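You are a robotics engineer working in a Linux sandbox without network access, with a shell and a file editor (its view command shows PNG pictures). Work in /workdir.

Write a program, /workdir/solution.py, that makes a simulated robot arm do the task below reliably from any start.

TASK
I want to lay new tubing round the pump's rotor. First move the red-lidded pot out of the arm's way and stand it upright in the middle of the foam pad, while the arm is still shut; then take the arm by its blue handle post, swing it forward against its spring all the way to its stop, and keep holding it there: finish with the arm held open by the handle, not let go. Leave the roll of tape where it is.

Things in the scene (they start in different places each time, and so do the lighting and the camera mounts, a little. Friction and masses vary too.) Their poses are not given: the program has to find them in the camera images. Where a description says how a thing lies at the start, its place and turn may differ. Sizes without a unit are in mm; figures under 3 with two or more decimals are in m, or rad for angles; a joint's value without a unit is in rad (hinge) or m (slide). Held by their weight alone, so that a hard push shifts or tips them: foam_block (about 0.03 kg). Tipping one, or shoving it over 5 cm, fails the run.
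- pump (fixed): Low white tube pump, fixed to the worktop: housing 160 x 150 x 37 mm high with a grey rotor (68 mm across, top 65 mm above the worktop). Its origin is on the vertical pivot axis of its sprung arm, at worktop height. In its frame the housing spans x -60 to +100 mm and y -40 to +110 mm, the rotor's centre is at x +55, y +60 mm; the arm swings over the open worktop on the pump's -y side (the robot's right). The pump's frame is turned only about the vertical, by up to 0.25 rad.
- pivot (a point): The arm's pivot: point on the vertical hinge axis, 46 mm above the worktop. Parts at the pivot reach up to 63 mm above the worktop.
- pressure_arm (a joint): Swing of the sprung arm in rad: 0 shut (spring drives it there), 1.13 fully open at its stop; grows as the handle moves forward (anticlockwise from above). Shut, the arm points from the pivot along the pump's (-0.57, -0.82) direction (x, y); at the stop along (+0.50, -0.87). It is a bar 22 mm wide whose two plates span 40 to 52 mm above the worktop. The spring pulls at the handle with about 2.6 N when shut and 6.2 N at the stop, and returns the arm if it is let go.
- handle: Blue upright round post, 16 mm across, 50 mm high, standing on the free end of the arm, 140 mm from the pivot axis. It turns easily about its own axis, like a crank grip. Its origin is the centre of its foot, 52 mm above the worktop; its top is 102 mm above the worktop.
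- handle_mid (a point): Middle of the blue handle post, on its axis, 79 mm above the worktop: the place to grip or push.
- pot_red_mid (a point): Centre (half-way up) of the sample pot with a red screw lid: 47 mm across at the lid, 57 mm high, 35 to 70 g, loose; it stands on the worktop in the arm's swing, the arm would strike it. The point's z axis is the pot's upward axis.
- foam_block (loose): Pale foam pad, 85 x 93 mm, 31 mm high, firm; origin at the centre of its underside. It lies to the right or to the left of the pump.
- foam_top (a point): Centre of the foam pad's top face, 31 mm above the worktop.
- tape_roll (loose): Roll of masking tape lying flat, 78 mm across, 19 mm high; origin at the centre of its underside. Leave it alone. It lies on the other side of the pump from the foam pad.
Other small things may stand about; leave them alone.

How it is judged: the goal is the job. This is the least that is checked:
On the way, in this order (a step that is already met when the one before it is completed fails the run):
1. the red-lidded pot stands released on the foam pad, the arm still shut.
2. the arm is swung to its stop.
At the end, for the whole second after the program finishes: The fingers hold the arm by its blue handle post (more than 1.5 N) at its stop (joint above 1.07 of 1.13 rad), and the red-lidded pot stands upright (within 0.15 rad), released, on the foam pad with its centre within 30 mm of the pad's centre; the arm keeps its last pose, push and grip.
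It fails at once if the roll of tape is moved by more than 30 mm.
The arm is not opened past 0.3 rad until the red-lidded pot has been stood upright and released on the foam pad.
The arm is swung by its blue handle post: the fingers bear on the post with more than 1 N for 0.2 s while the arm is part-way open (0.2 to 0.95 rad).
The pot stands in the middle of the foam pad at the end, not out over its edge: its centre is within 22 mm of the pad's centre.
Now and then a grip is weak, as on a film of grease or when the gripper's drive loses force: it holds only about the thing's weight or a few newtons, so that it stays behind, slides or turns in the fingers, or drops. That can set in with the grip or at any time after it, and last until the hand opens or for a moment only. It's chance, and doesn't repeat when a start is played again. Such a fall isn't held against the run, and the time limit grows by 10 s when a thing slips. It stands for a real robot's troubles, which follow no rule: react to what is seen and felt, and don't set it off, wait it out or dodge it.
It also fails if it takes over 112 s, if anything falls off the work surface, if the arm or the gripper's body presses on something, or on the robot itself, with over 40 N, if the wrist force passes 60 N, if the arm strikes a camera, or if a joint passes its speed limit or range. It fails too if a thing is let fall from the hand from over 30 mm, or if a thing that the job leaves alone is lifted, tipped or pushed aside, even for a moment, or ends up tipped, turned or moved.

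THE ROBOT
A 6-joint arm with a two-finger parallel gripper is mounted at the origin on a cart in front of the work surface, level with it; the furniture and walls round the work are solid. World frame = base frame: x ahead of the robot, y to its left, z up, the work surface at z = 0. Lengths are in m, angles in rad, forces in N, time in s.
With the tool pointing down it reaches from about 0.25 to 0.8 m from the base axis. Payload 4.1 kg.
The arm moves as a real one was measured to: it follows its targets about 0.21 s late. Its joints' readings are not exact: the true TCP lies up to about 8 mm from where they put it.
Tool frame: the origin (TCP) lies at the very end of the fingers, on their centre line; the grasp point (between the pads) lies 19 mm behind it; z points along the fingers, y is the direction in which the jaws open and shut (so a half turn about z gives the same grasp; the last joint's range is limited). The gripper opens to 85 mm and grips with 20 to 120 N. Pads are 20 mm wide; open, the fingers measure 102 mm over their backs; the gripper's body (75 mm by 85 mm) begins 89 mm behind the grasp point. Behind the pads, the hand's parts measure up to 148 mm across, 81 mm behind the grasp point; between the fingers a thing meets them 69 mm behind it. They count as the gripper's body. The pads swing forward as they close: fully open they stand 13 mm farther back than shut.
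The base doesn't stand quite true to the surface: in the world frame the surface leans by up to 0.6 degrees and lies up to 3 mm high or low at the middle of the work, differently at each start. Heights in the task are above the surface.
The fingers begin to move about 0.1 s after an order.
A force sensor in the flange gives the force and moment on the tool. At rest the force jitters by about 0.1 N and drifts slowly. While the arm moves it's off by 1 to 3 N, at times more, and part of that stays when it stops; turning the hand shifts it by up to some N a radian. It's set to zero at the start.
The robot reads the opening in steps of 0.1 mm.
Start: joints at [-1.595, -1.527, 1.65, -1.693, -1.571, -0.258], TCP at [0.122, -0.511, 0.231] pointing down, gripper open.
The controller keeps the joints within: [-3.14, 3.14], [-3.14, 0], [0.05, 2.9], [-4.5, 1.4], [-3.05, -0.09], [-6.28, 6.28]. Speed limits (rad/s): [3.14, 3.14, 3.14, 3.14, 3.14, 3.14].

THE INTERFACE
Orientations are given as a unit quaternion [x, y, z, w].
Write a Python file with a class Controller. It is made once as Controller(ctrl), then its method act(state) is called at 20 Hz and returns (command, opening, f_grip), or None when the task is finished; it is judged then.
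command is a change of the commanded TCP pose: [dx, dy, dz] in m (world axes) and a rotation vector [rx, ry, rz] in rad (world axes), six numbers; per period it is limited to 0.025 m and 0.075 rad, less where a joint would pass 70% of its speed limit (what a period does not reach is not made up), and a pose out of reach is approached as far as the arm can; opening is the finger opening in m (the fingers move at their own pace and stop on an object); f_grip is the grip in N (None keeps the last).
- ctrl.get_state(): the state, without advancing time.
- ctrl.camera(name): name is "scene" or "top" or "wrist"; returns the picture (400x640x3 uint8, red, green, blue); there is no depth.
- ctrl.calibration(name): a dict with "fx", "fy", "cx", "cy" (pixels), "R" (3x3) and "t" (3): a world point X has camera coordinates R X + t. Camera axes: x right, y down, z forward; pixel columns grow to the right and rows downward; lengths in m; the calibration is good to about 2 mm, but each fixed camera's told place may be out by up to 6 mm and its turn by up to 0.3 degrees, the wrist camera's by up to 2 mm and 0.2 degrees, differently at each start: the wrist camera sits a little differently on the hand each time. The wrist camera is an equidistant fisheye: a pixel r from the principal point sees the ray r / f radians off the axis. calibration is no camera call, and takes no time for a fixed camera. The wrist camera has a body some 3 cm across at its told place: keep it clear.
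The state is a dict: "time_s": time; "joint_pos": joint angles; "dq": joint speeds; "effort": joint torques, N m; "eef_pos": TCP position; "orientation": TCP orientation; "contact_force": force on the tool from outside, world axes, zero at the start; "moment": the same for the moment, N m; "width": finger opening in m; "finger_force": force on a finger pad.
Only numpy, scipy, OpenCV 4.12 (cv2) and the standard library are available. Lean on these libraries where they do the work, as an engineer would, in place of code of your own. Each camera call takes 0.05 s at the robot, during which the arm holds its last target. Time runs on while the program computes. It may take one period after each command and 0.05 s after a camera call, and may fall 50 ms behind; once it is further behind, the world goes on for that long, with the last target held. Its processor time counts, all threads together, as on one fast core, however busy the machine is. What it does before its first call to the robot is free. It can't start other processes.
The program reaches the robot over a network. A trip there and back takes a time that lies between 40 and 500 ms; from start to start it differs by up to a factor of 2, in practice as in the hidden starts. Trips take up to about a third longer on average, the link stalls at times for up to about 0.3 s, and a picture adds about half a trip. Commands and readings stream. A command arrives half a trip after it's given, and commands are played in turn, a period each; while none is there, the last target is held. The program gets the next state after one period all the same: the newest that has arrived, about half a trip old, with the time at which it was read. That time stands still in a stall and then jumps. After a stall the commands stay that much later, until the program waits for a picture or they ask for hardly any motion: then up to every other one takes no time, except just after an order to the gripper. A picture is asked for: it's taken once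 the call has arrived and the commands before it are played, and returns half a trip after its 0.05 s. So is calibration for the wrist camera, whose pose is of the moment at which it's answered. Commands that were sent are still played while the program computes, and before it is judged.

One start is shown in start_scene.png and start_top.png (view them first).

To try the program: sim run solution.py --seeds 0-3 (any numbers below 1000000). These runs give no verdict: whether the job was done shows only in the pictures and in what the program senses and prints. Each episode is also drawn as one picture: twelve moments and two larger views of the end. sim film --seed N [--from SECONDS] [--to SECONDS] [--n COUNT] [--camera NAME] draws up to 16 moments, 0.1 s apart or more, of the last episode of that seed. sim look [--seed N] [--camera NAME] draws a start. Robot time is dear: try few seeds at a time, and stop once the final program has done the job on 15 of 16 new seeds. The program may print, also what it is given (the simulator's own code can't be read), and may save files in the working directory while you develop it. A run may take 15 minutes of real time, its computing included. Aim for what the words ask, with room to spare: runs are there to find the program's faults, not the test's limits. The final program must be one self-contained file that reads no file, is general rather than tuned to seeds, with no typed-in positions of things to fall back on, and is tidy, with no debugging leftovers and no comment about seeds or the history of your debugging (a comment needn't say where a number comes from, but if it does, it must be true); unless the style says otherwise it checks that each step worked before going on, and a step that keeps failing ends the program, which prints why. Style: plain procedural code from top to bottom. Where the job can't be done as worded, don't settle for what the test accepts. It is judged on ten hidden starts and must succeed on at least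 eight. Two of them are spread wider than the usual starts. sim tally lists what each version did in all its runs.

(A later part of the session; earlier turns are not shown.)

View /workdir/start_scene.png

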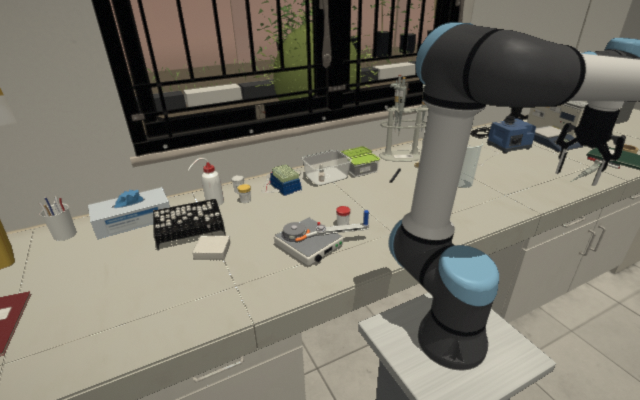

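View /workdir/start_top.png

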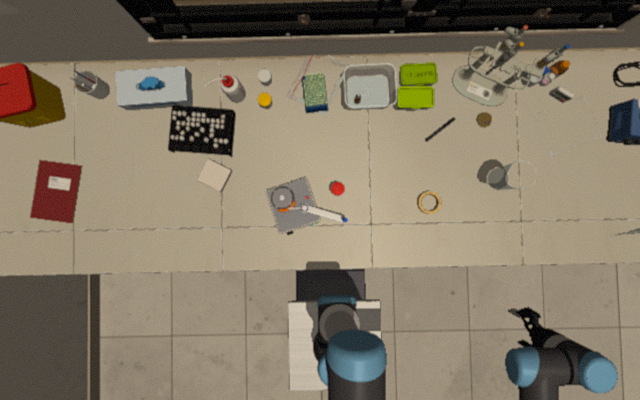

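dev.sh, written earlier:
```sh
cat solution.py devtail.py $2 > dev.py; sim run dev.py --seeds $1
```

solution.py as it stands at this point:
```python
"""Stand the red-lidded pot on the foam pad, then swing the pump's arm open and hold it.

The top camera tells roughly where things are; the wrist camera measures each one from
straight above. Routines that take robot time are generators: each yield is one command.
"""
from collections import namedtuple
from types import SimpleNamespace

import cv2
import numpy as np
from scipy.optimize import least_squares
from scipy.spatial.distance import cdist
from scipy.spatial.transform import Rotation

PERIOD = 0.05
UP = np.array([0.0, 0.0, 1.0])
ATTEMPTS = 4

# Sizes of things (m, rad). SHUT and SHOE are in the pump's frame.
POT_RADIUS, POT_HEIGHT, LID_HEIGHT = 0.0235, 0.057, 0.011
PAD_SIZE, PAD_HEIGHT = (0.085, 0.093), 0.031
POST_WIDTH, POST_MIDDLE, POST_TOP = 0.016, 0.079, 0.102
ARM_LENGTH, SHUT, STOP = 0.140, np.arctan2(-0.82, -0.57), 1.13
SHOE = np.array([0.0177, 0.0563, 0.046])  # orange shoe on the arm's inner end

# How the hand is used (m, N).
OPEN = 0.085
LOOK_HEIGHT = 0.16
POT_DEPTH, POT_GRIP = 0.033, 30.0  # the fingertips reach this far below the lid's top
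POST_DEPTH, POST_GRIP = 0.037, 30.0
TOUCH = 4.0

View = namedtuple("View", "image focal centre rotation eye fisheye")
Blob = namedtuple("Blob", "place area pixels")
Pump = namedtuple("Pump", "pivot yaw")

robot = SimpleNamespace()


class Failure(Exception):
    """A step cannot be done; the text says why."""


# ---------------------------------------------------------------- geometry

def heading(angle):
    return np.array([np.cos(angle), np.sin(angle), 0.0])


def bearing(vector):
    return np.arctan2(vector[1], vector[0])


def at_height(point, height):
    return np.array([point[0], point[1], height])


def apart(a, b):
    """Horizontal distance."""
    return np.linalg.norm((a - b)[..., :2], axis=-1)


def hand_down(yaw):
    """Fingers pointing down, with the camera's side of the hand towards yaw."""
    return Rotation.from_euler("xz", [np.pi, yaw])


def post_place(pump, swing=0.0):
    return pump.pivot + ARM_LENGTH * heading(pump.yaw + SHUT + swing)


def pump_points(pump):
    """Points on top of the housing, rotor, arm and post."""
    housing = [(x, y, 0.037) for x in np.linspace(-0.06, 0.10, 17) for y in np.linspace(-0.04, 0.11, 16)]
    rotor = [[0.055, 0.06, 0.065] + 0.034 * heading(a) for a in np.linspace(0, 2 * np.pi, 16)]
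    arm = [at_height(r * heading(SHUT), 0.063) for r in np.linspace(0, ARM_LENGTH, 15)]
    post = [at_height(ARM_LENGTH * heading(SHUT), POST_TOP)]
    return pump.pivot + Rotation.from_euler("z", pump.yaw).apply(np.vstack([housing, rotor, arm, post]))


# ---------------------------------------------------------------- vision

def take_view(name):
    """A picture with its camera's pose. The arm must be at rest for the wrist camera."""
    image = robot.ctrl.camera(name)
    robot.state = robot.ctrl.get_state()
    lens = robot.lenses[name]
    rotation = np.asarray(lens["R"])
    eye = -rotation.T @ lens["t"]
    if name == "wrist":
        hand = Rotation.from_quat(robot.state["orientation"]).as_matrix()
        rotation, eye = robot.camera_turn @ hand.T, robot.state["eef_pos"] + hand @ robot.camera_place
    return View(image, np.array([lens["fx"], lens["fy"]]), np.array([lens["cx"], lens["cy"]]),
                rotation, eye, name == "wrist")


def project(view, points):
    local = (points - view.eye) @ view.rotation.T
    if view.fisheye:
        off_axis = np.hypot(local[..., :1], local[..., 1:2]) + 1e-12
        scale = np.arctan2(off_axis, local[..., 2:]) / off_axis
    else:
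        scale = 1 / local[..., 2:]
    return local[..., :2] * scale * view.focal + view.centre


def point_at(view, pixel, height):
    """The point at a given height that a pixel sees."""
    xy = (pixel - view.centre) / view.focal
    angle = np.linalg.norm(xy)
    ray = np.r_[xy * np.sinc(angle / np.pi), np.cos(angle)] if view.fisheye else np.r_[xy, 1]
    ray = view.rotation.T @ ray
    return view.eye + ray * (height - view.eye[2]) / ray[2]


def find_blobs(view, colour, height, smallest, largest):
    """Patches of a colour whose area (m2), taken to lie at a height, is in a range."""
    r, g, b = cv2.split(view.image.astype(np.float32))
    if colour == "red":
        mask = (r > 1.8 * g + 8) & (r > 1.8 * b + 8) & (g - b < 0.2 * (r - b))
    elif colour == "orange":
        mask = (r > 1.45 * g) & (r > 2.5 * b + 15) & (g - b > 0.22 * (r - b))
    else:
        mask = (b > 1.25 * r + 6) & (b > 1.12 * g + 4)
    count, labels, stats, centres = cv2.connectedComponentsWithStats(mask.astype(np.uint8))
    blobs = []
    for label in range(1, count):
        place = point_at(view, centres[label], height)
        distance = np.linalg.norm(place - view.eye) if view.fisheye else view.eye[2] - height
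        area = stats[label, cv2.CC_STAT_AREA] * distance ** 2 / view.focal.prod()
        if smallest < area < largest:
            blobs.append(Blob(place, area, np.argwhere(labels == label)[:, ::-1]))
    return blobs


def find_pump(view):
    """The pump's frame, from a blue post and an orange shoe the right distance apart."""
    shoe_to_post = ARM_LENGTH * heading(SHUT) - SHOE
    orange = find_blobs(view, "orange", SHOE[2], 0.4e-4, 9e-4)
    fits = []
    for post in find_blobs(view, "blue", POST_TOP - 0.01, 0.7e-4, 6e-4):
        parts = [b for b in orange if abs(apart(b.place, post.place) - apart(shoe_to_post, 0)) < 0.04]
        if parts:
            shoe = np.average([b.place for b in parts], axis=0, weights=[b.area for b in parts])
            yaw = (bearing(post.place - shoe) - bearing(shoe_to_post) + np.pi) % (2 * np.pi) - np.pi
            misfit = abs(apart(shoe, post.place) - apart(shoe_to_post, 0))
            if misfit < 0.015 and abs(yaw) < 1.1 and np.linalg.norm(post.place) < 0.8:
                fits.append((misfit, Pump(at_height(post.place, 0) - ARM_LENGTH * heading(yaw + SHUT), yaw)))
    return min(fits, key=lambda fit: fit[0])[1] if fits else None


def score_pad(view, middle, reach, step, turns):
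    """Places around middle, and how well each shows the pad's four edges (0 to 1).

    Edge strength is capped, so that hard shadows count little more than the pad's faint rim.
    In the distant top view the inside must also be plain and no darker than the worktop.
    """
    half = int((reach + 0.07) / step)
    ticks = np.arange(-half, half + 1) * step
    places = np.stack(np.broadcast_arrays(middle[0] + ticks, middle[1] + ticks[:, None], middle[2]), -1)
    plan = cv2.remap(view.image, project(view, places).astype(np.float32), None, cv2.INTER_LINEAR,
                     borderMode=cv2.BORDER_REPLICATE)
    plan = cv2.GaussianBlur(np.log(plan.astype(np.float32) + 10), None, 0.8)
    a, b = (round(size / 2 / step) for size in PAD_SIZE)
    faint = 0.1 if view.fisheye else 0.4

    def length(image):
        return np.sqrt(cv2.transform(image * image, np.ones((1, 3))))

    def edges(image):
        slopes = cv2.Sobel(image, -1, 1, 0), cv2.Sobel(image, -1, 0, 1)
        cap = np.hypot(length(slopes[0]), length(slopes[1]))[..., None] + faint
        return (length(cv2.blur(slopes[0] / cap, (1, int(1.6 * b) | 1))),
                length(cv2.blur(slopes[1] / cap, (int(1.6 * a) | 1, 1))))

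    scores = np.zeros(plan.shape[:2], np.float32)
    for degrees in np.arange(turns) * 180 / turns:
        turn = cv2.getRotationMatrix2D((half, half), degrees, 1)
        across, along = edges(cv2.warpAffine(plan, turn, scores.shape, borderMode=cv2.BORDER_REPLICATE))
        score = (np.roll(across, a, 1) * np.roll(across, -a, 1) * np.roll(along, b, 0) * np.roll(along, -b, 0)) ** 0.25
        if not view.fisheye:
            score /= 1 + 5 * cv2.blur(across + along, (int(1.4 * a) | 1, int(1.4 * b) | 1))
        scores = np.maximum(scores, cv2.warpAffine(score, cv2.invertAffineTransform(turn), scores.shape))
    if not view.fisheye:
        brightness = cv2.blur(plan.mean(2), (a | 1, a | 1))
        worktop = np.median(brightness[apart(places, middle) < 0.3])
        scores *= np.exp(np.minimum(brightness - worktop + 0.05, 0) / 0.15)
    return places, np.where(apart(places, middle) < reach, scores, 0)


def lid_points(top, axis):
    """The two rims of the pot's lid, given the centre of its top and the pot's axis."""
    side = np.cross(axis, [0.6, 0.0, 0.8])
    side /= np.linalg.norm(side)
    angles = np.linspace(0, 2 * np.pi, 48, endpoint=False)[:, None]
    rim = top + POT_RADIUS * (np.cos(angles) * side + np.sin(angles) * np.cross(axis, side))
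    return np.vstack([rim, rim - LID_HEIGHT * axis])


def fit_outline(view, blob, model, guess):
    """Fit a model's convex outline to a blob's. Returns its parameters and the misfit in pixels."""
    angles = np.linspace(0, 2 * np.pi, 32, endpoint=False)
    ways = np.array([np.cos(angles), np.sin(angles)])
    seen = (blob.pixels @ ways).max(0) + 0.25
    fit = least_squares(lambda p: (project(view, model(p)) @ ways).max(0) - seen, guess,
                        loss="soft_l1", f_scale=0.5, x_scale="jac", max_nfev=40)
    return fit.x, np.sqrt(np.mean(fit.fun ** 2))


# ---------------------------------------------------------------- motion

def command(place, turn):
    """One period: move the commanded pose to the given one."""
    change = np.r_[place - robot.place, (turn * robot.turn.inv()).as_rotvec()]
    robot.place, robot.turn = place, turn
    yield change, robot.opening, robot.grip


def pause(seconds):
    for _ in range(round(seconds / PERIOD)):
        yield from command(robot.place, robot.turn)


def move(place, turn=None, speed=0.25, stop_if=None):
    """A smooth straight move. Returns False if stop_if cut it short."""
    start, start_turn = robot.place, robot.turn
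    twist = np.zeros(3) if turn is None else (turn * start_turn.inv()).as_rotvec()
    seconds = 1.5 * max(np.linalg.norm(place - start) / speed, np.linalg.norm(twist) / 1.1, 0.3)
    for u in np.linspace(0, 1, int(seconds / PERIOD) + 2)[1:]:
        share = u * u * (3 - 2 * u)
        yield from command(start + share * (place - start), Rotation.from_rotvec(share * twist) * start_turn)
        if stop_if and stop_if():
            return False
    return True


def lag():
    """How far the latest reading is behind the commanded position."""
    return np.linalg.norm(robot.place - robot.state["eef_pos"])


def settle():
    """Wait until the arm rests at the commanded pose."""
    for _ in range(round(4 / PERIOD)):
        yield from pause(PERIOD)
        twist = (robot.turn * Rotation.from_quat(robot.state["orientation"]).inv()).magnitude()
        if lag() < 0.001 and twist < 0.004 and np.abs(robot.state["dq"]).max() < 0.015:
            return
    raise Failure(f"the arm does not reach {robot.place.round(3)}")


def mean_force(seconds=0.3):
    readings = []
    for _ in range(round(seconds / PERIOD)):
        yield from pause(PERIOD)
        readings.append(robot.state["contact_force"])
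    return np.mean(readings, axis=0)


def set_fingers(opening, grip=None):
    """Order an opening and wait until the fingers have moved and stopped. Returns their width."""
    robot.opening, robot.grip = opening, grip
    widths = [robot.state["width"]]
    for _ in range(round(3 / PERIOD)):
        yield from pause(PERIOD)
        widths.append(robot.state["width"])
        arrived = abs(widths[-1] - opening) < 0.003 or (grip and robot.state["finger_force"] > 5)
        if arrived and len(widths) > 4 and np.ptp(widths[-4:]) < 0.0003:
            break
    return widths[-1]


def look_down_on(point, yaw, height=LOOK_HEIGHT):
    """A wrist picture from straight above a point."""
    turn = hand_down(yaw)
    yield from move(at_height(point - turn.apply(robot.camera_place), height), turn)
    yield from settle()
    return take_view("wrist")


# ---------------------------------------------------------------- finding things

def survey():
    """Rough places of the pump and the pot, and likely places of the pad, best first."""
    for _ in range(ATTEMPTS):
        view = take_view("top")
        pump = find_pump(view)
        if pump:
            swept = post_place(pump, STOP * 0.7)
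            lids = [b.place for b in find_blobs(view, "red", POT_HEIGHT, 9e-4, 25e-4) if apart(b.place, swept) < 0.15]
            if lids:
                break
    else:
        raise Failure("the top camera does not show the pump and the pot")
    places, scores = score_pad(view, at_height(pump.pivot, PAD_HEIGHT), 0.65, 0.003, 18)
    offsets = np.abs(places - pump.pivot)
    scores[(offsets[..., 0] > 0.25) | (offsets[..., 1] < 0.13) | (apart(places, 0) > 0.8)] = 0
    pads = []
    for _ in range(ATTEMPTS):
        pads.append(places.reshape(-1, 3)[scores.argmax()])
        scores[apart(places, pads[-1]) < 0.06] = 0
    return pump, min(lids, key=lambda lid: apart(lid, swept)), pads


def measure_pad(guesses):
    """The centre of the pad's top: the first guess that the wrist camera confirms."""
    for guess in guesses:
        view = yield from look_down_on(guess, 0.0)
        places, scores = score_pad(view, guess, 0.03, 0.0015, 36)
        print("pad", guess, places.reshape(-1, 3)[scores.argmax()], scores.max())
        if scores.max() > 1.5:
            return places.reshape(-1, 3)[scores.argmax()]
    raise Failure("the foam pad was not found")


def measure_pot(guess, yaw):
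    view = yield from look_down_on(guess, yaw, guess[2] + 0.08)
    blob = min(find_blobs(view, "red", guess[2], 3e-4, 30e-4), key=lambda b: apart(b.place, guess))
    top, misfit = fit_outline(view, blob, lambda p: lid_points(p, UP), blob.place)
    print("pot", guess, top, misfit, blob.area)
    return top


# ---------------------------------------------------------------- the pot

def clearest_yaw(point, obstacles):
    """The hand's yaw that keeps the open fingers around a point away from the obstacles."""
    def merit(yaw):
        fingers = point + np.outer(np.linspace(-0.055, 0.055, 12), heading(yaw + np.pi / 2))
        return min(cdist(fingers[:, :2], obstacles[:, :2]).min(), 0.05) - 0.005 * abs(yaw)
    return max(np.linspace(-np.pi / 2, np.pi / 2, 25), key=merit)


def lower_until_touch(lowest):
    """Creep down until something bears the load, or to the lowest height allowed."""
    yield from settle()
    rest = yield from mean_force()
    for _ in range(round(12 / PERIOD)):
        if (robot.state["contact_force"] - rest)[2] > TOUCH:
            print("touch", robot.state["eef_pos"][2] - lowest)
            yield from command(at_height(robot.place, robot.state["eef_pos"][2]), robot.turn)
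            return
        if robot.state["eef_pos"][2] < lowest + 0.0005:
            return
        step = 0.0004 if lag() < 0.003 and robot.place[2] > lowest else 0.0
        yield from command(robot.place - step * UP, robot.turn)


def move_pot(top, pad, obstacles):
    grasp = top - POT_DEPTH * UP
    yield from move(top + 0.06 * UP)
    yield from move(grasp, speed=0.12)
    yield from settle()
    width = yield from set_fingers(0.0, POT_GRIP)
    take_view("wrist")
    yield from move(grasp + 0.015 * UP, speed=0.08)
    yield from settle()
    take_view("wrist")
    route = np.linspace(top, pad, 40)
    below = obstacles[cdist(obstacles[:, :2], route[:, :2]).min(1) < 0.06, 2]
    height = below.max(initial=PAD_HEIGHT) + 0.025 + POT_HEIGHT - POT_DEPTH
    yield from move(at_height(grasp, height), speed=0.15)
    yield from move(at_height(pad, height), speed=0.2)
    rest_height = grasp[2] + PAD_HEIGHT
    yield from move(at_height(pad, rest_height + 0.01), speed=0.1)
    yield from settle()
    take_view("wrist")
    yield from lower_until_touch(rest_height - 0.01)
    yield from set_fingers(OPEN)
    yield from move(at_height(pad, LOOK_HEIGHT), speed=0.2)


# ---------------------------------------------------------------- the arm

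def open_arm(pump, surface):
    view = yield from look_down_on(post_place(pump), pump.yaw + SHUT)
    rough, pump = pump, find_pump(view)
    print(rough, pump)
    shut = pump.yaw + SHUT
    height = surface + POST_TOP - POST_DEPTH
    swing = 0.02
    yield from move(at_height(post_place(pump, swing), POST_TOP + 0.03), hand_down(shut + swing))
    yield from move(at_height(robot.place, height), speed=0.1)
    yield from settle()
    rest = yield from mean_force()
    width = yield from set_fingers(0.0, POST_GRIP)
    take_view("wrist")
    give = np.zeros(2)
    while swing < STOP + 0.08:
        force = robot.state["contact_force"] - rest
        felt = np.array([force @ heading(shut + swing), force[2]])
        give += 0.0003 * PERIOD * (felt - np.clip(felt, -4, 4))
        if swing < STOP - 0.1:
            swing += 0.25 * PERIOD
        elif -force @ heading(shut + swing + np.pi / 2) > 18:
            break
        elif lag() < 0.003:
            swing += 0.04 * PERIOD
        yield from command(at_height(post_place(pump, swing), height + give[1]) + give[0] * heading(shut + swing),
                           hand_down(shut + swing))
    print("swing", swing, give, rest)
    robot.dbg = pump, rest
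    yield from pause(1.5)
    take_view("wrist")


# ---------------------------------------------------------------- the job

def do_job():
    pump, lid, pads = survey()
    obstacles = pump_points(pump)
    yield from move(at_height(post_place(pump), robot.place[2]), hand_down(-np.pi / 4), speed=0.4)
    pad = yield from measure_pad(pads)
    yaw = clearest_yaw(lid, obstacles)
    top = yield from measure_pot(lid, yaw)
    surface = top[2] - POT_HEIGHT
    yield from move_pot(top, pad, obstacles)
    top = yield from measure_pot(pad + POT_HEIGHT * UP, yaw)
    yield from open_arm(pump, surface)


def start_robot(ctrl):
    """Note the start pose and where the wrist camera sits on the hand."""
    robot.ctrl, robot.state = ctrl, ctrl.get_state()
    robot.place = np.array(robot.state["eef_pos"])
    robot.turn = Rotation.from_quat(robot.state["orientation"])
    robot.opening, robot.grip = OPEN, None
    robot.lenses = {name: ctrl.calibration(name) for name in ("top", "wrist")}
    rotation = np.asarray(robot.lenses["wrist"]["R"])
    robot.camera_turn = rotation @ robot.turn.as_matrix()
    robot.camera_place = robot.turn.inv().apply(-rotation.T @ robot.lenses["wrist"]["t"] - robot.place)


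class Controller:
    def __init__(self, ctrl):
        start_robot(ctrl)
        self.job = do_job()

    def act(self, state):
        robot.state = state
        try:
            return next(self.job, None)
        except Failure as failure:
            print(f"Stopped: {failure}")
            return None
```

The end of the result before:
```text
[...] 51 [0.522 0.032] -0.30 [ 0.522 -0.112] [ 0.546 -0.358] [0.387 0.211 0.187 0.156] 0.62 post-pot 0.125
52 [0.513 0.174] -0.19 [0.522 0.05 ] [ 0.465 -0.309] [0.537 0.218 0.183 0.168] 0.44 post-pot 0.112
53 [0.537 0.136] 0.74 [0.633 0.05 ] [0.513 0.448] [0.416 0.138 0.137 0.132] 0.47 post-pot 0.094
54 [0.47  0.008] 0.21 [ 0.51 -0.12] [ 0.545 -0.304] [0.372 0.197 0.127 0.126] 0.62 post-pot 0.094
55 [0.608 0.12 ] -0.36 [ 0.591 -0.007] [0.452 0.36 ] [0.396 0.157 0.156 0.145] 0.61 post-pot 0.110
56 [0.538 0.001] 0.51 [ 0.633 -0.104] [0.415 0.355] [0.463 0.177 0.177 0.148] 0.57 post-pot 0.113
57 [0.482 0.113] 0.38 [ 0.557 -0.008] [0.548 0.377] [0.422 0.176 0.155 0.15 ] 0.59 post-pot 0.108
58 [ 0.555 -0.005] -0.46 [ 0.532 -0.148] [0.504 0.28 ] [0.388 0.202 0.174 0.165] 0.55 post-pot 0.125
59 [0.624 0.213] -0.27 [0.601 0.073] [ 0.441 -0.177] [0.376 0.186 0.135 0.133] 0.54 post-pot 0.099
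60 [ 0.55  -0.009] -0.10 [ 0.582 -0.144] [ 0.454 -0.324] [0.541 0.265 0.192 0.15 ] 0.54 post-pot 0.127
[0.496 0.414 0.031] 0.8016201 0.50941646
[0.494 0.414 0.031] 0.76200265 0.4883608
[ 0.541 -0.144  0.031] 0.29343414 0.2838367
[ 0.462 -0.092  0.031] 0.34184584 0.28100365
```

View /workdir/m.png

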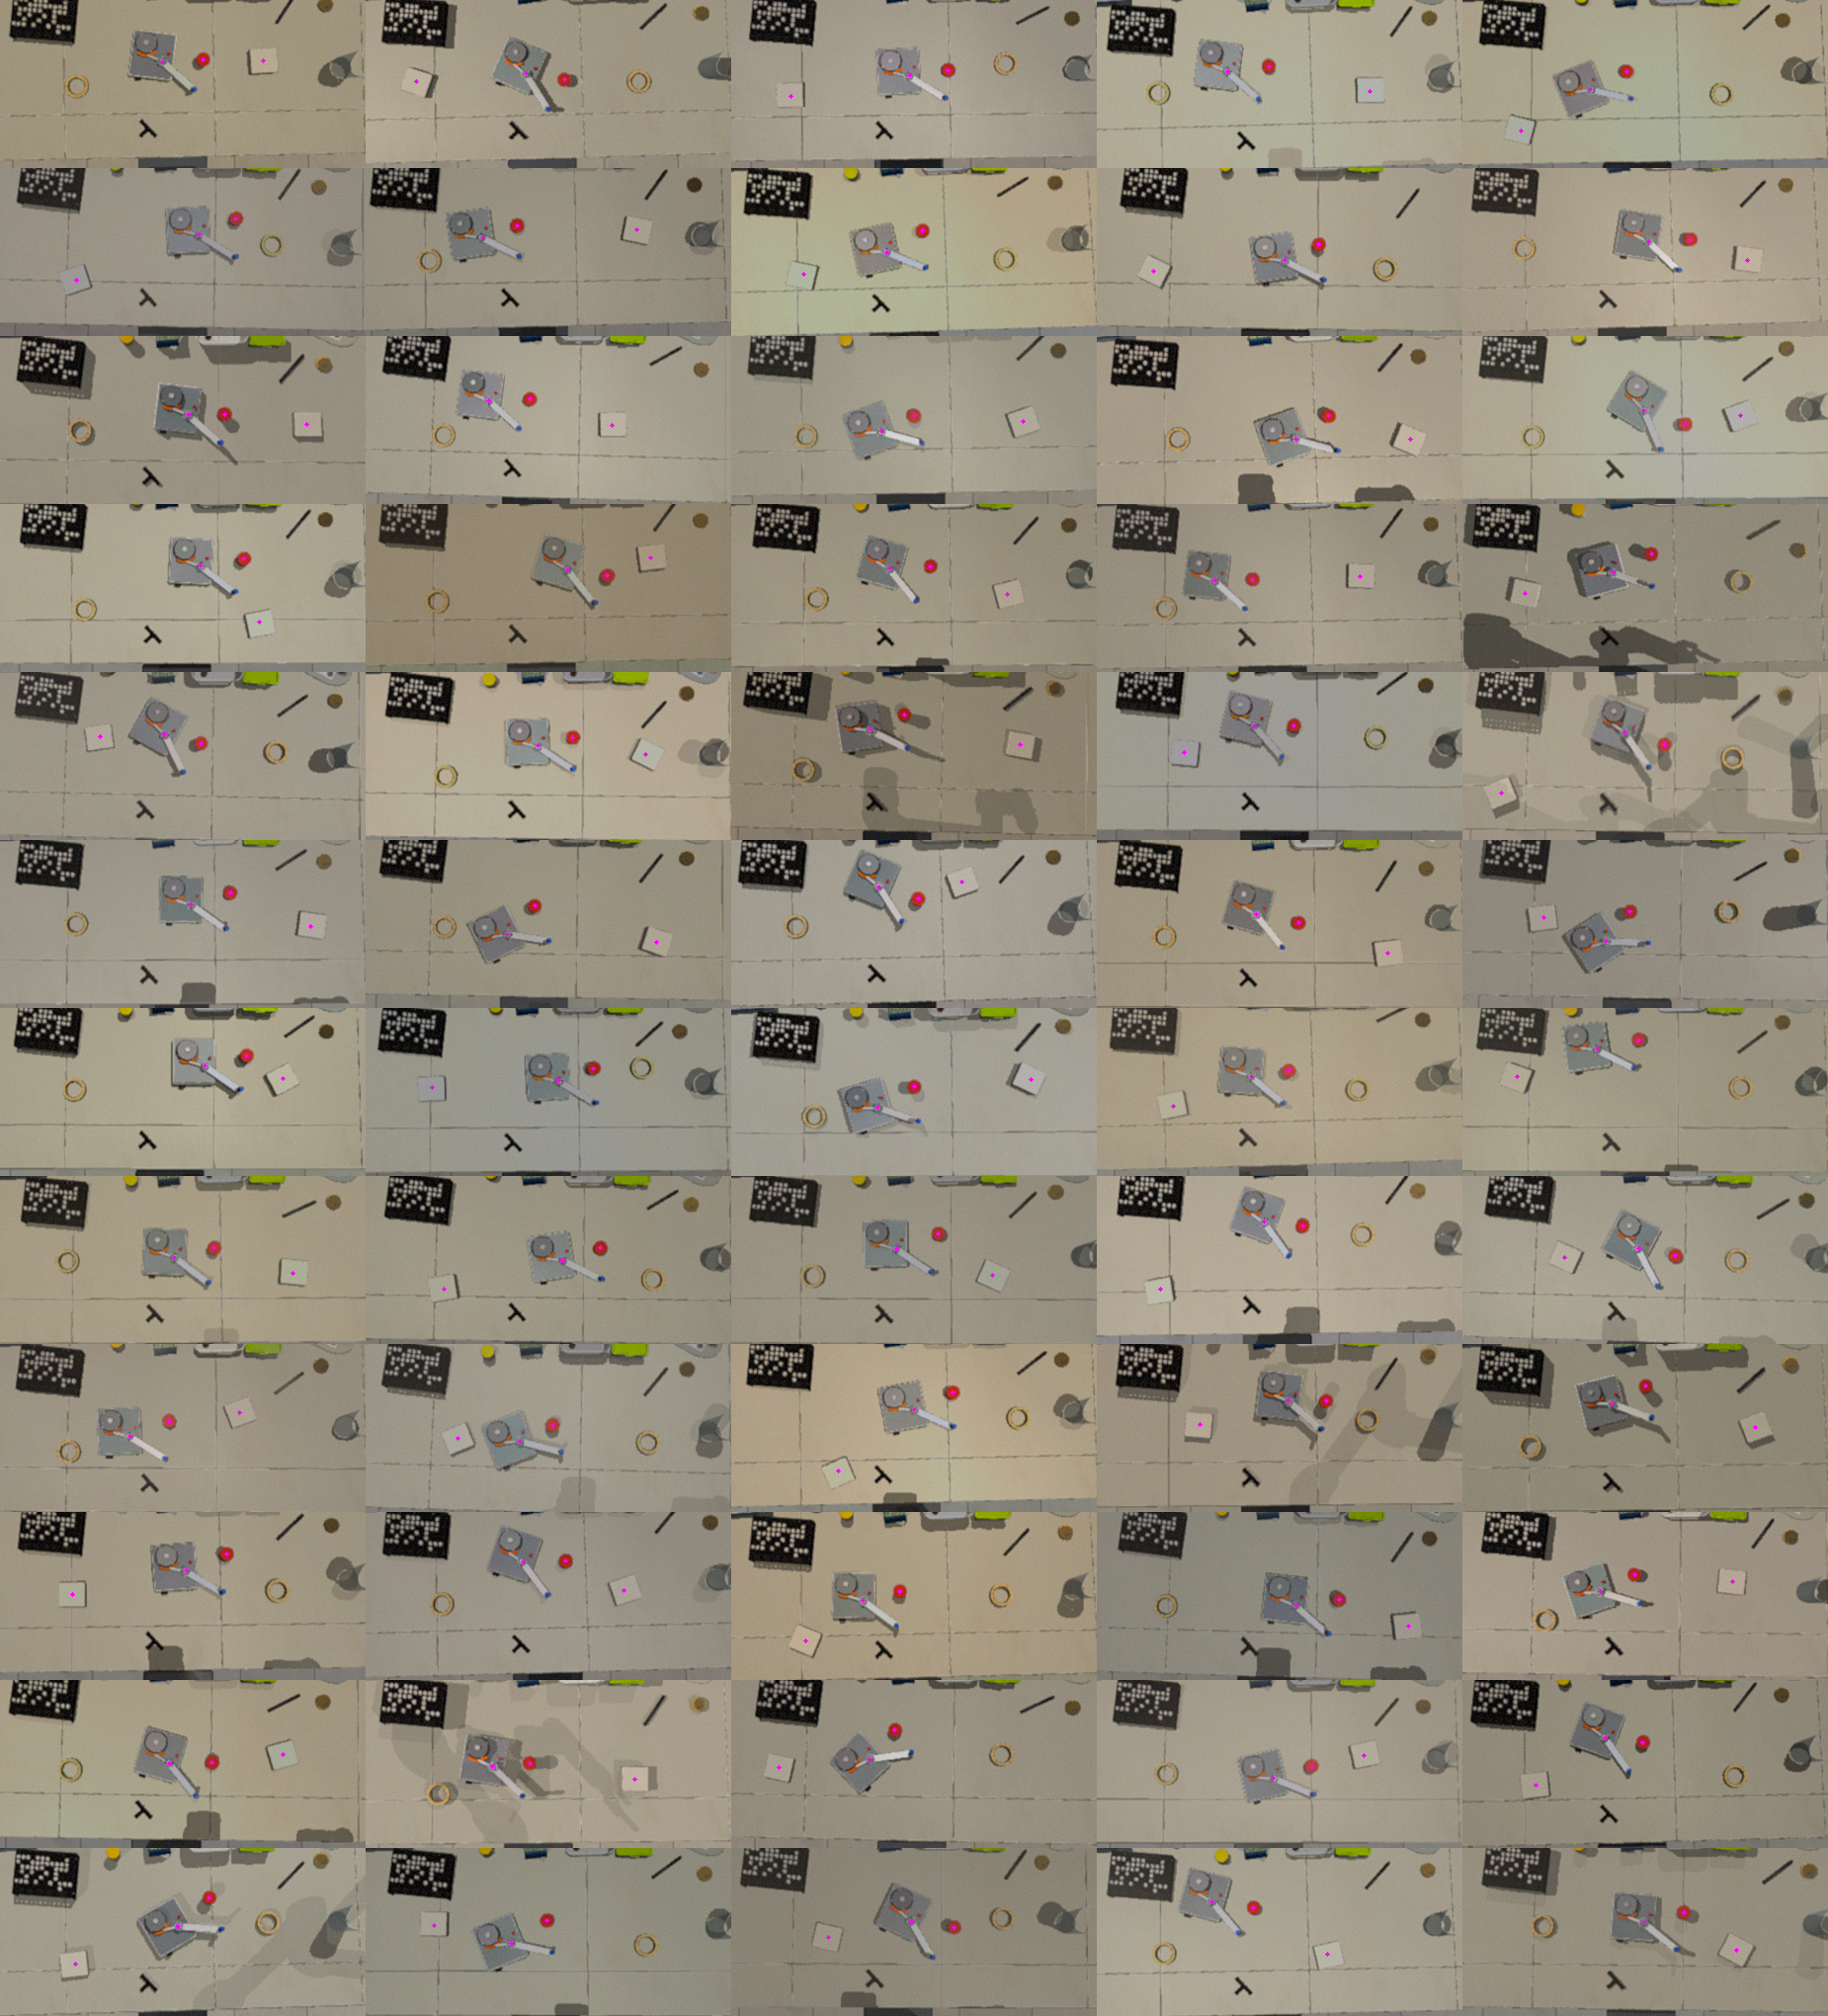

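```bash
cd /workdir; python3 - <<'E'
s=open('solution.py').read()
s=s.replace('''POT_DEPTH, POT_GRIP = 0.033, 30.0  # the fingertips reach this far below the lid's top
POST_DEPTH, POST_GRIP = 0.037, 30.0
TOUCH = 4.0
''','''GRIP = 30.0
TOUCH = 4.0  # a rise in force that means contact
LEAD = 0.003  # when feeling for contact, the command stays this close to the latest reading
TAKE_UP = 0.02  # swing (rad) at which the post is gripped, so that closing cannot jam the shut arm

# The open hand as spheres (x, y, z, radius) in the tool frame.
HAND = np.array([(0, side * y, z, radius) for side in (-1, 1) for y, z, radius in
                 [(0.044, -0.012, 0.011), (0.046, -0.035, 0.014), (0.05, -0.065, 0.02),
                  (0.052, -0.1, 0.024), (0.005, -0.14, 0.045)]])
''').replace("LOOK_HEIGHT = 0.16","LOOK_HEIGHT = 0.15")
s=s.replace('''Pump = namedtuple("Pump", "pivot yaw")
''','''Pump = namedtuple("Pump", "pivot yaw")
Pot = namedtuple("Pot", "top axis")  # centre of the lid's top; direction from base to lid
''')
s=s.replace('''def hand_down(yaw):
    """Fingers pointing down, with the camera's side of the hand towards yaw."""
    return Rotation.from_euler("xz", [np.pi, yaw])
''','''def wrap(angle):
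    return (angle + np.pi) % (2 * np.pi) - np.pi


def hand_turn(yaw, tilt=0.0):
    """Fingers down, the camera's side of the hand facing yaw, the wrist leaning that way by tilt."""
    return Rotation.from_euler("xyz", [np.pi, tilt, yaw])
''').replace("yaw = (bearing(post.place - shoe) - bearing(shoe_to_post) + np.pi) % (2 * np.pi) - np.pi","yaw = wrap(bearing(post.place - shoe) - bearing(shoe_to_post))")
a=s.index('def pump_points'); b=s.index('# ---------------------------------------------------------------- vision')
s=s[:a]+'''def obstacle_points(pump, pad):
    """Points on top of the pump's housing, rotor, arm and post, and of the pad."""
    circle = np.array([heading(angle) for angle in np.linspace(0, 2 * np.pi, 24)])
    housing = [(x, y, 0.037) for x in np.linspace(-0.06, 0.10, 17) for y in np.linspace(-0.04, 0.11, 16)]
    rotor = [0.055, 0.06, 0.065] + 0.034 * circle
    arm = [at_height(r * heading(SHUT), 0.055) + 0.011 * circle for r in np.linspace(0, ARM_LENGTH, 12)]
    post = at_height(ARM_LENGTH * heading(SHUT), POST_TOP) + POST_WIDTH / 2 * circle
    parts = Rotation.from_euler("z", pump.yaw).apply(np.vstack([housing, rotor, *arm, post]))
    return np.vstack([pump.pivot + parts, pad + 0.05 * circle])


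def clearance(place, turn, obstacles):
    """The gap between the open hand and the obstacles, each a column up to its point."""
    centres = place + turn.apply(HAND[:, :3])
    above = np.maximum(centres[:, 2:] - obstacles[:, 2], 0)
    return (np.hypot(cdist(centres[:, :2], obstacles[:, :2]), above) - HAND[:, 3:]).min()


'''+s[b:]
a=s.index('def fit_outline')
s=s[:a]+'''def find_pad(view, guess):
    """The centre of the pad's top in a wrist view, or None if it does not show near the guess."""
    places, scores = score_pad(view, guess, 0.035, 0.0015, 36)
    return places.reshape(-1, 3)[scores.argmax()] if scores.max() > 0.5 else None


def find_lid(view, guess, within):
    """The red patch of a lid's size that is nearest to the guess, or None."""
    lids = [blob for blob in find_blobs(view, "red", guess[2], 2.2e-4, 35e-4)
            if apart(blob.place, guess) < within and apart(blob.place, 0) < REACH]
    return min(lids, key=lambda blob: apart(blob.place, guess), default=None)


def fit_lid(sights, guess, free_axis=False):
    """Fit the lid's outline to (view, blob) pairs. Returns the pot and the misfit in pixels."""
    angles = np.linspace(0, 2 * np.pi, 32, endpoint=False)
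    ways = np.array([np.cos(angles), np.sin(angles)])
    extents = [(blob.pixels @ ways).max(0) + 0.25 for _, blob in sights]

    def pot_of(values):
        axis = values[3:] / np.linalg.norm(values[3:]) if free_axis else guess.axis
        return Pot(values[:3], axis)

    def errors(values):
        points = lid_points(pot_of(values))
        return np.concatenate([(project(view, points) @ ways).max(0) - extent
                               for (view, _), extent in zip(sights, extents)])

    fit = least_squares(errors, np.r_[guess.top, guess.axis] if free_axis else guess.top,
                        loss="soft_l1", f_scale=0.5, x_scale="jac", max_nfev=40)
    return pot_of(fit.x), np.sqrt(np.mean(fit.fun ** 2))


# ---------------------------------------------------------------- motion

def command(place, yaw, tilt=0.0):
    """One period: move the commanded pose to the given one."""
    turn = hand_turn(yaw, tilt)
    change = np.r_[place - robot.place, (turn * robot.turn.inv()).as_rotvec()]
    robot.place, robot.yaw, robot.tilt, robot.turn = place, yaw, tilt, turn
    yield change, robot.opening, GRIP


def pause(seconds):
    for _ in range(round(seconds / PERIOD)):
        yield from command(robot.place, robot.yaw, robot.tilt)


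def move(place, yaw=None, tilt=None, speed=0.3, only_while=None):
    """A smooth straight move. Returns False if it was cut short because only_while() failed."""
    start = np.r_[robot.place, robot.yaw, robot.tilt]
    change = np.r_[place, robot.yaw if yaw is None else yaw, robot.tilt if tilt is None else tilt] - start
    seconds = 1.5 * max(np.linalg.norm(change[:3]) / speed, np.linalg.norm(change[3:]) / 1.1, 0.3)
    for u in np.linspace(0, 1, int(seconds / PERIOD) + 2)[1:]:
        pose = start + u * u * (3 - 2 * u) * change
        yield from command(pose[:3], *pose[3:])
        if only_while and not only_while():
            return False
    return True


def lag():
    """How far the latest reading is behind the commanded position."""
    return np.linalg.norm(robot.place - robot.state["eef_pos"])


def settle():
    """Wait until the arm rests at the commanded pose."""
    for _ in range(round(5 / PERIOD)):
        yield from pause(PERIOD)
        twist = (robot.turn * Rotation.from_quat(robot.state["orientation"]).inv()).magnitude()
        if lag() < 0.0015 and twist < 0.005 and np.abs(robot.state["dq"]).max() < 0.015:
            return
    raise Failure(f"the arm does not come to rest at {robot.place.round(3)}")


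def mean_force(seconds=0.3):
    readings = []
    for _ in range(round(seconds / PERIOD)):
        yield from pause(PERIOD)
        readings.append(robot.state["contact_force"])
    return np.mean(readings, axis=0)


def close_fingers():
    """Close until the fingers have moved and stopped again."""
    robot.opening = 0.0
    widths = []
    for _ in range(round(4 / PERIOD)):
        yield from pause(PERIOD)
        widths.append(robot.state["width"])
        if len(widths) > 8 and widths[-1] < OPEN - 0.01 and np.ptp(widths[-8:]) < 0.0003:
            return


def grips(width):
    """Whether the fingers press firmly on something of about this width."""
    return abs(robot.state["width"] - width) < 0.006 and robot.state["finger_force"] > GRIP / 3


def let_go():
    """Open the fingers, draw them back along their length, and rise."""
    robot.opening = OPEN
    for _ in range(round(4 / PERIOD)):
        yield from pause(PERIOD)
        if robot.state["width"] > OPEN - 0.005:
            break
    else:
        raise Failure("the fingers do not open")
    if robot.tilt:
        yield from move(robot.place - 0.06 * robot.turn.apply(UP), speed=0.15)
    yield from move(at_height(robot.place, max(robot.place[2], LOOK_HEIGHT)), speed=0.2)


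def lower_until_touch(lowest):
    """Creep down until something bears the load, or to the lowest height allowed."""
    yield from settle()
    rest = yield from mean_force()
    for _ in range(round(15 / PERIOD)):
        height = robot.state["eef_pos"][2]
        if (robot.state["contact_force"] - rest)[2] > TOUCH:
            yield from command(at_height(robot.place, height + 0.0005), robot.yaw, robot.tilt)
            return
        if height < lowest + 0.001:
            return
        step = 0.0004 if lag() < LEAD and robot.place[2] > lowest else 0.0
        yield from command(robot.place - step * UP, robot.yaw, robot.tilt)
    raise Failure("the hand does not come down")


def look_down_on(point, yaw):
    """A wrist picture from straight above a point."""
    yield from move(at_height(point - hand_turn(yaw).apply(robot.camera_place), LOOK_HEIGHT), yaw, 0.0)
    yield from settle()
    return take_view("wrist")


# ---------------------------------------------------------------- finding things

def survey():
    """Rough places of the pump and the pot's lid, and likely places of the pad, best first."""
    for _ in range(ATTEMPTS):
        view = take_view("top")
        pump = find_pump(view)
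        lid = pump and find_lid(view, at_height(post_place(pump, 0.7 * STOP), POT_HEIGHT), 0.15)
        if lid:
            break
    else:
        raise Failure("the top camera does not show the pump and the pot")
    places, scores = score_pad(view, at_height(pump.pivot, PAD_HEIGHT), 0.65, 0.003, 18)
    offsets = np.abs(places - pump.pivot)
    scores[(offsets[..., 0] > 0.3) | (offsets[..., 1] < 0.13) | (apart(places, 0) > REACH)] = 0
    pads = []
    for _ in range(ATTEMPTS):
        pads.append(places.reshape(-1, 3)[scores.argmax()])
        scores[apart(places, pads[-1]) < 0.06] = 0
    return pump, lid.place, pads


def measure_pad(guesses):
    """The centre of the pad's top: the first guess that the wrist camera confirms."""
    for guess in guesses:
        for yaw in (0.0, -np.sign(guess[1])):  # the second view moves the hand's shadow
            pad = find_pad((yield from look_down_on(guess, yaw)), guess)
            if pad is not None:
                return pad
    raise Failure("the foam pad was not found")


def measure_fallen_pot(view, lid):
    """The pose of a pot that is not upright, or None if the views disagree.

    From above, its lid is a stripe across the axis. Of two views from along the axis,
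    the one that faces the lid shows more red.
    """
    stripe = np.array([point_at(view, pixel, lid.place[2])[:2] for pixel in lid.pixels[::3]])
    along = heading(bearing(np.linalg.eigh(np.cov(stripe.T))[1][:, 0]))
    yaw = wrap(2 * bearing(along) + np.pi) / 2
    sides = []
    for axis in (along, -along):
        side_view = yield from look_down_on(lid.place + 0.08 * axis, yaw)
        side_lid = find_lid(side_view, lid.place, 0.04)
        if side_lid:
            sides.append((side_view, side_lid, axis))
    if len(sides) < 2:
        return None
    side_view, side_lid, axis = max(sides, key=lambda side: side[1].area)
    guess = Pot(at_height(lid.place, POT_RADIUS), axis)
    pot, misfit = fit_lid([(view, lid), (side_view, side_lid)], guess, free_axis=True)
    return pot if misfit < 1.5 else None


def measure_pot(guess, yaw):
    """The pot's pose, wherever it has got to, and the view of it from above."""
    for _ in range(2 * ATTEMPTS):
        view = yield from look_down_on(guess, yaw)
        lid = find_lid(view, guess, 0.4)
        if lid is None:
            yield from move(at_height(robot.place, robot.home[2]))
            yield from move(robot.home)
            yield from settle()
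            lid = find_lid(take_view("top"), at_height(guess, POT_RADIUS), 1.0)
            if lid is None:
                raise Failure("the pot is nowhere to be seen within reach")
            yield from move(at_height(guess, robot.home[2]))
        elif apart(lid.place, guess) < 0.025:
            pot, misfit = fit_lid([(view, lid)], Pot(lid.place, UP))
            if misfit > 1.0:
                pot = yield from measure_fallen_pot(view, lid)
            elif pot.top[2] < POT_HEIGHT / 2:
                raise Failure("the pot has landed on its lid")
            if pot:
                return pot, view
        guess = lid.place
    raise Failure("the pot's pose could not be measured")


def held_lid(axis):
    """Where the top of the held pot's lid is, or None if it is not between the fingers."""
    view = take_view("wrist")
    guess = robot.place - 0.025 * robot.turn.apply(UP)
    lid = find_lid(view, guess, 0.04)
    return fit_lid([(view, lid)], Pot(guess, axis))[0].top if lid else None


# ---------------------------------------------------------------- the pot

def lean_of(pot):
    return np.arccos(np.clip(pot.axis[2], -1, 1))


def plan_grasp(pot, obstacles):
    """Place, yaw and tilt of the hand that grips the lid, and the room it has there.

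    An upright pot is taken from above at the yaw with most room. For a fallen one the hand
    leans half as far as the pot, so that it can stand the pot up by leaning the other way.
    """
    tilt = -lean_of(pot) / 2
    yaws = [bearing(-pot.axis)] if tilt else np.linspace(-np.pi / 2, np.pi / 2, 25)
    depth = 0.010 + 0.017 * max(pot.axis[2], 0)
    place = pot.top - LID_HEIGHT / 2 * pot.axis + depth * hand_turn(yaws[0], tilt).apply(UP)
    rooms = [clearance(place, hand_turn(yaw, tilt), obstacles) for yaw in yaws]
    best = np.argmax(np.minimum(rooms, 0.03) - 0.005 * np.abs(yaws))
    return place, yaws[best], tilt, rooms[best]


def holds_pot():
    return robot.state["width"] > POT_RADIUS


def pick_up(pot, obstacles):
    """Grip the lid and lift a little. If the pot does not come along, leave it and return False."""
    grasp, yaw, tilt, room = plan_grasp(pot, obstacles)
    if room < 0:
        raise Failure("there is no room for the fingers round the pot")
    before = grasp - 0.06 * hand_turn(yaw, tilt).apply(UP)
    yield from move(at_height(before, LOOK_HEIGHT), yaw, tilt)
    if tilt:
        yield from move(before, speed=0.15)
    yield from move(grasp, speed=0.15)
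    yield from settle()
    yield from close_fingers()
    gripped = held_lid(pot.axis) if grips(2 * POT_RADIUS) else None
    if gripped is not None:
        lift = 0.012 * UP
        yield from move(grasp + lift, speed=0.08)
        yield from settle()
        lifted = held_lid(pot.axis)
        if lifted is not None and np.linalg.norm(lifted - gripped - lift) < 0.004 and grips(2 * POT_RADIUS):
            return True
        if holds_pot():
            yield from lower_until_touch(grasp[2])
    print("The grip on the pot did not hold.")
    yield from let_go()
    return False


def carry_and_set_down(pot, pad, obstacles):
    """Take the held pot to the pad and stand it there. Returns where to look for it next."""
    lean = lean_of(pot)
    yaw = bearing(pad) - np.sign(pad[1]) * np.pi / 2 if lean else robot.yaw
    route = np.linspace(robot.place, pad, 40)
    below = obstacles[cdist(obstacles[:, :2], route[:, :2]).min(1) < (0.2 if lean else 0.06), 2]
    height = max(below.max() + 0.025 + (0.05 if lean else 0.025), robot.place[2])
    held = ((yield from move(at_height(robot.place, height), speed=0.15, only_while=holds_pot))
            and (yield from move(at_height(pad, height), yaw, lean / 2, speed=0.25, only_while=holds_pot)))
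    lost_at = robot.state["eef_pos"]
    yield from settle()
    top = held_lid(UP) if held and holds_pot() else None
    if top is not None:
        rest = robot.place + pad + POT_HEIGHT * UP - top
        if (yield from move(rest + 0.01 * UP, speed=0.1, only_while=holds_pot)):
            yield from lower_until_touch(rest[2] - 0.012)
    elif holds_pot():
        yield from lower_until_touch(pad[2] + 0.01)
    else:
        print("The pot slipped out of the fingers.")
    yield from let_go()
    return pad + POT_HEIGHT * UP if held else at_height(lost_at, POT_HEIGHT)


def stand_pot_on_pad(pot, pad, pump):
    for _ in range(ATTEMPTS):
        obstacles = obstacle_points(pump, pad)
        guess = pot.top
        if (yield from pick_up(pot, obstacles)):
            guess = yield from carry_and_set_down(pot, pad, obstacles)
        pot, view = yield from measure_pot(guess, np.clip(robot.yaw, -np.pi / 2, np.pi / 2))
        if apart(pot.top, pad) < 0.06:
            seen = find_pad(view, pad)
            pad = pad if seen is None else seen
        if lean_of(pot) < 0.1 and apart(pot.top, pad) < 0.012 and abs(pot.top[2] - pad[2] - POT_HEIGHT) < 0.015:
            print(f"The pot stands {1000 * apart(pot.top, pad):.0f} mm from the pad's centre.")
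            return
    raise Failure("the pot could not be stood in the middle of the pad")


# ---------------------------------------------------------------- the pump's arm

def follow_post(pump, swing, offset):
    """One period on the post's circle, the jaws along it. The offset is (outward, up)."""
    yaw = pump.yaw + SHUT + swing
    yield from command(post_place(pump, swing) + offset[0] * heading(yaw) + offset[1] * UP, yaw)


def swing_to_stop(pump, rest):
    """Swing the gripped post until the stop is felt and lean on it. Returns whether it holds there.

    The hand yields to forces across the circle. If it fails, it brings the arm back shut.
    """
    swing, offset = TAKE_UP, np.array([0.0, robot.place[2]])
    middle = offset.copy()
    pushes = []
    while grips(POST_WIDTH) and swing < STOP + 0.15:
        outward = bearing(robot.state["eef_pos"] - pump.pivot)
        force = robot.state["contact_force"] - rest
        forward = heading(outward + np.pi / 2)
        pushes.append(-force @ forward)
        spring = np.median(pushes[-40:])
        if np.median(pushes[-3:]) > spring + TOUCH + 1:
            reached = wrap(outward - pump.yaw - SHUT)
            if reached < STOP - 0.06:
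                break
            swing = min(swing, reached + 0.012)
            yield from follow_post(pump, swing, offset)
            yield from pause(1.0)
            push = (rest - (yield from mean_force())) @ forward
            if push > spring + 1.5 and grips(POST_WIDTH):
                print(f"The arm is held at its stop: swing {reached:.2f} rad, push {push:.0f} N.")
                return True
            continue
        across = np.array([force @ heading(outward), force[2]])
        offset += 0.0002 * PERIOD * (across - np.clip(across, -TOUCH, TOUCH))
        offset = np.clip(offset, middle - 0.006, middle + 0.006)
        if swing < STOP - 0.06:
            swing += min(0.25, 0.1 + len(pushes) * 0.02, 0.1 + STOP - 0.06 - swing) * PERIOD
        elif lag() < LEAD + 0.001:
            swing += 0.05 * PERIOD
        yield from follow_post(pump, swing, offset)
    print("The arm was not held at its stop.")
    while swing > TAKE_UP and robot.state["width"] > POST_WIDTH / 2:
        swing = max(swing - 0.35 * PERIOD, TAKE_UP)
        offset += 0.03 * (middle - offset)
        yield from follow_post(pump, swing, offset)
    yield from pause(0.4)
    return False


def open_arm(pump, worktop):
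    for attempt in range(ATTEMPTS):
        view = yield from look_down_on(post_place(pump), pump.yaw + SHUT)
        seen = find_pump(view)
        if seen is None or apart(seen.pivot, pump.pivot) > 0.03:
            print("The wrist camera does not show the shut arm.")
            yield from look_down_on(pump.pivot, pump.yaw + SHUT + 0.3 * (attempt + 1))
            continue
        pump = seen
        post = post_place(pump, TAKE_UP)
        yield from move(at_height(post, POST_TOP + 0.03), pump.yaw + SHUT + TAKE_UP)
        yield from move(at_height(post, worktop + POST_TOP - 0.037), speed=0.12)
        yield from settle()
        rest = yield from mean_force()
        yield from close_fingers()
        if (yield from swing_to_stop(pump, rest)):
            return
        yield from let_go()
    raise Failure("the arm could not be swung to its stop and held")


# ---------------------------------------------------------------- the job

def do_job():
    pump, lid, pads = survey()
    yield from move(at_height(post_place(pump), robot.place[2]), -0.6, speed=0.4)
    pad = yield from measure_pad(pads)
    yaw = plan_grasp(Pot(lid, UP), obstacle_points(pump, pad))[1]
    pot, _ = yield from measure_pot(lid, yaw)

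    # The pot, seen by both cameras, gives the top camera's offset and the worktop's height.
    worktop = np.clip(pot.top[2] - POT_HEIGHT, -0.008, 0.008)
    pump = Pump(pump.pivot + at_height(pot.top - lid, 0), pump.yaw)

    yield from stand_pot_on_pad(pot, pad + worktop * UP, pump)
    yield from open_arm(pump, worktop)


def start_robot(ctrl):
    """Note the start pose and where the wrist camera sits on the hand."""
    robot.ctrl, robot.state = ctrl, ctrl.get_state()
    robot.home = robot.place = np.array(robot.state["eef_pos"])
    robot.turn = Rotation.from_quat(robot.state["orientation"])
    robot.yaw, robot.tilt, robot.opening = bearing(robot.turn.apply([1, 0, 0])), 0.0, OPEN
'''+s[s.index('    robot.lenses = {name'):]
s=s.replace('''def lid_points(top, axis):
    """The two rims of the pot's lid, given the centre of its top and the pot's axis."""
''','''def lid_points(pot):
    """The two rims of the pot's lid."""
    top, axis = pot
''').replace("OPEN = 0.085\n","REACH = 0.8\nOPEN = 0.085\n").replace("np.linalg.norm(post.place) < 0.8","apart(post.place, 0) < REACH").replace("POST_WIDTH, POST_MIDDLE, POST_TOP = 0.016, 0.079, 0.102","POST_WIDTH, POST_TOP = 0.016, 0.102")
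s=s.replace('''    for attempt in range(ATTEMPTS):
        view = yield from look_down_on(post_place(pump), pump.yaw + SHUT)
''','''    aside = 0.0
    for _ in range(ATTEMPTS):
        view = yield from look_down_on(post_place(pump) - aside * heading(pump.yaw + SHUT), pump.yaw + SHUT + 10 * aside)
''').replace('''            yield from look_down_on(pump.pivot, pump.yaw + SHUT + 0.3 * (attempt + 1))
''','''            aside += 0.02
''')
open('solution.py','w').write(s)
E
cat >> devtail.py <<'E'
_fl = fit_lid
def fit_lid(sights, guess, free_axis=False):
    r = _fl(sights, guess, free_axis); print("  %.1f lid" % robot.state["time_s"], r[0].top, r[0].axis, "%.2f" % r[1], "area %.1f" % (1e4 * sights[-1][1].area)); return r
_sp = score_pad
def score_pad(view, *a):
    p, s = _sp(view, *a)
    if view.fisheye: print("  pad", a[0], p.reshape(-1, 3)[s.argmax()], "%.2f" % s.max())
    return p, s
_fp = find_pump
def find_pump(view):
    r = _fp(view); print("  ", r); return r
_pg = plan_grasp
def plan_grasp(*a):
    r = _pg(*a); print("  grasp", r[0], "%.2f %.2f room %.3f" % r[1:]); return r
E
sh dev.sh 23,25,28,53
```

```text
seed 23: ran (47.0 s, 0.33 s of it while the program computed)
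  peaks (forces smoothed over 0.04 s; joint_speed as a share of its limit): {'wrist_N': 25.11, 'joint_speed': 0.49}
  printed:
       Pump(pivot=array([0.6064, 0.1155, 0.    ]), yaw=np.float64(0.17273942967979172))
      pad [ 0.5704 -0.4095  0.031 ] [ 0.5719 -0.4125  0.031 ] 0.90
      grasp [0.663  0.     0.0245] -0.13 -0.00 room 0.031
      10.6 lid [ 0.6653 -0.0027  0.0651] [0. 0. 1.] 0.22 area 18.4
      grasp [ 0.6653 -0.0027  0.0326] 0.00 -0.00 room 0.030
      14.8 lid [ 0.6655 -0.0037  0.0663] [0. 0. 1.] 0.67 area 18.4
      16.6 lid [ 0.6652 -0.0036  0.0778] [0. 0. 1.] 0.67 area 18.3
      20.8 lid [ 0.5718 -0.4134  0.1221] [0. 0. 1.] 0.67 area 18.3
      27.6 lid [ 0.5729 -0.4142  0.0962] [0. 0. 1.] 0.19 area 17.4
      pad [ 0.5719 -0.4125  0.039 ] [ 0.5719 -0.414   0.039 ] 0.64
    The pot stands 1 mm from the pad's centre.
       Pump(pivot=array([0.6085, 0.1137, 0.    ]), yaw=np.float64(0.13983692490529087))
    The arm is held at its stop: swing 1.17 rad, push 13 N.
    saved data/run005.pkl
seed 25: ran (46.43 s, 0.31 s of it while the program computed)
  peaks (forces smoothed over 0.04 s; joint_speed as a share of its limit): {'wrist_N': 29.14, 'joint_speed': 0.3}
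  printed:
       Pump(pivot=array([0.595 , 0.0434, 0.    ]), yaw=np.float64(-0.34211754728885513))
      pad [0.382  0.4544 0.031 ] [0.394  0.4634 0.031 ] 0.88
      grasp [ 0.5569 -0.0922  0.0245] -0.13 -0.00 room 0.030
      10.5 lid [ 0.5642 -0.0966  0.06  ] [0. 0. 1.] 0.17 area 17.8
      grasp [ 0.5642 -0.0966  0.0275] -0.13 -0.00 room 0.030
      14.2 lid [ 0.5641 -0.096   0.0617] [0. 0. 1.] 0.66 area 18.5
      15.6 lid [ 0.5638 -0.0959  0.0732] [0. 0. 1.] 0.76 area 18.4
      21.2 lid [0.3937 0.4641 0.1854] [0. 0. 1.] 0.68 area 18.3
      28.3 lid [0.3949 0.4622 0.0897] [0. 0. 1.] 0.21 area 17.2
      pad [0.394  0.4634 0.034 ] [0.394  0.4634 0.034 ] 0.78
    The pot stands 2 mm from the pad's centre.
       Pump(pivot=array([0.6028, 0.036 , 0.    ]), yaw=np.float64(-0.38042408214753864))
    The arm is held at its stop: swing 1.17 rad, push 18 N.
    saved data/run006.pkl
seed 28: ran (41.63 s, 0.33 s of it while the program computed)
  peaks (forces smoothed over 0.04 s; joint_speed as a share of its limit): {'wrist_N': 29.15, 'joint_speed': 0.41}
  printed:
       Pump(pivot=array([0.6506, 0.0872, 0.    ]), yaw=np.float64(-0.4227161112498856))
      pad [ 0.6656 -0.1978  0.031 ] [ 0.6686 -0.2098  0.031 ] 0.80
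      grasp [ 0.6061 -0.0418  0.0245] -0.26 -0.00 room 0.031
      8.2 lid [ 0.6115 -0.0553  0.0613] [0. 0. 1.] 0.20 area 18.0
      grasp [ 0.6115 -0.0553  0.0288] -0.26 -0.00 room 0.032
      12.2 lid [ 0.6109 -0.0549  0.0627] [0. 0. 1.] 0.72 area 18.5
      13.7 lid [ 0.6107 -0.0549  0.0746] [0. 0. 1.] 0.75 area 18.4
      16.3 lid [ 0.6678 -0.2093  0.1189] [0. 0. 1.] 0.76 area 18.3
      22.8 lid [ 0.6695 -0.2118  0.0921] [0. 0. 1.] 0.19 area 17.3
      pad [ 0.6686 -0.2098  0.0353] [ 0.6656 -0.2113  0.0353] 0.84
    The pot stands 4 mm from the pad's centre.
       Pump(pivot=array([0.6526, 0.0725, 0.    ]), yaw=np.float64(-0.45850785280511586))
    The arm is held at its stop: swing 1.18 rad, push 17 N.
    saved data/run004.pkl
seed 53: ran (55.5 s, 0.36 s of it while the program computed)
  peaks (forces smoothed over 0.04 s; joint_speed as a share of its limit): {'wrist_N': 23.34, 'joint_speed': 0.29}
  printed:
       Pump(pivot=array([0.5374, 0.1482, 0.    ]), yaw=np.float64(0.7681025315782439))
      pad [0.5044 0.4632 0.031 ] [0.5089 0.4662 0.031 ] 0.69
      grasp [0.6357 0.0658 0.0245] 0.00 -0.00 room 0.045
      10.9 lid [0.6427 0.0645 0.0586] [0. 0. 1.] 0.17 area 17.6
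      grasp [0.6427 0.0645 0.0261] 0.00 -0.00 room 0.045
    The grip on the pot did not hold.
      18.4 lid [0.6426 0.0625 0.0588] [0. 0. 1.] 0.19 area 17.4
      grasp [0.6426 0.0625 0.0263] 0.00 -0.00 room 0.046
      22.6 lid [0.6416 0.0621 0.0602] [0. 0. 1.] 0.58 area 18.4
      24.2 lid [0.6413 0.0621 0.0718] [0. 0. 1.] 0.55 area 18.3
      29.0 lid [0.5077 0.4657 0.1489] [0. 0. 1.] 0.54 area 18.4
      36.5 lid [0.5104 0.4649 0.0892] [0. 0. 1.] 0.23 area 17.3
      pad [0.5089 0.4662 0.0326] [0.5089 0.4662 0.0326] 0.71
    The pot stands 2 mm from the pad's centre.
       Pump(pivot=array([0.5442, 0.147 , 0.    ]), yaw=np.float64(0.7308408652870666))
    The arm is held at its stop: swing 1.18 rad, push 16 N.
    saved data/run007.pkl
seed 23 drawn, picture: /workdir/pics/film_8_23.png
seed 25 drawn, picture: /workdir/pics/film_8_25.png
seed 28 drawn, picture: /workdir/pics/film_8_28.png
seed 53 drawn, picture: /workdir/pics/film_8_53.png
4 run
```

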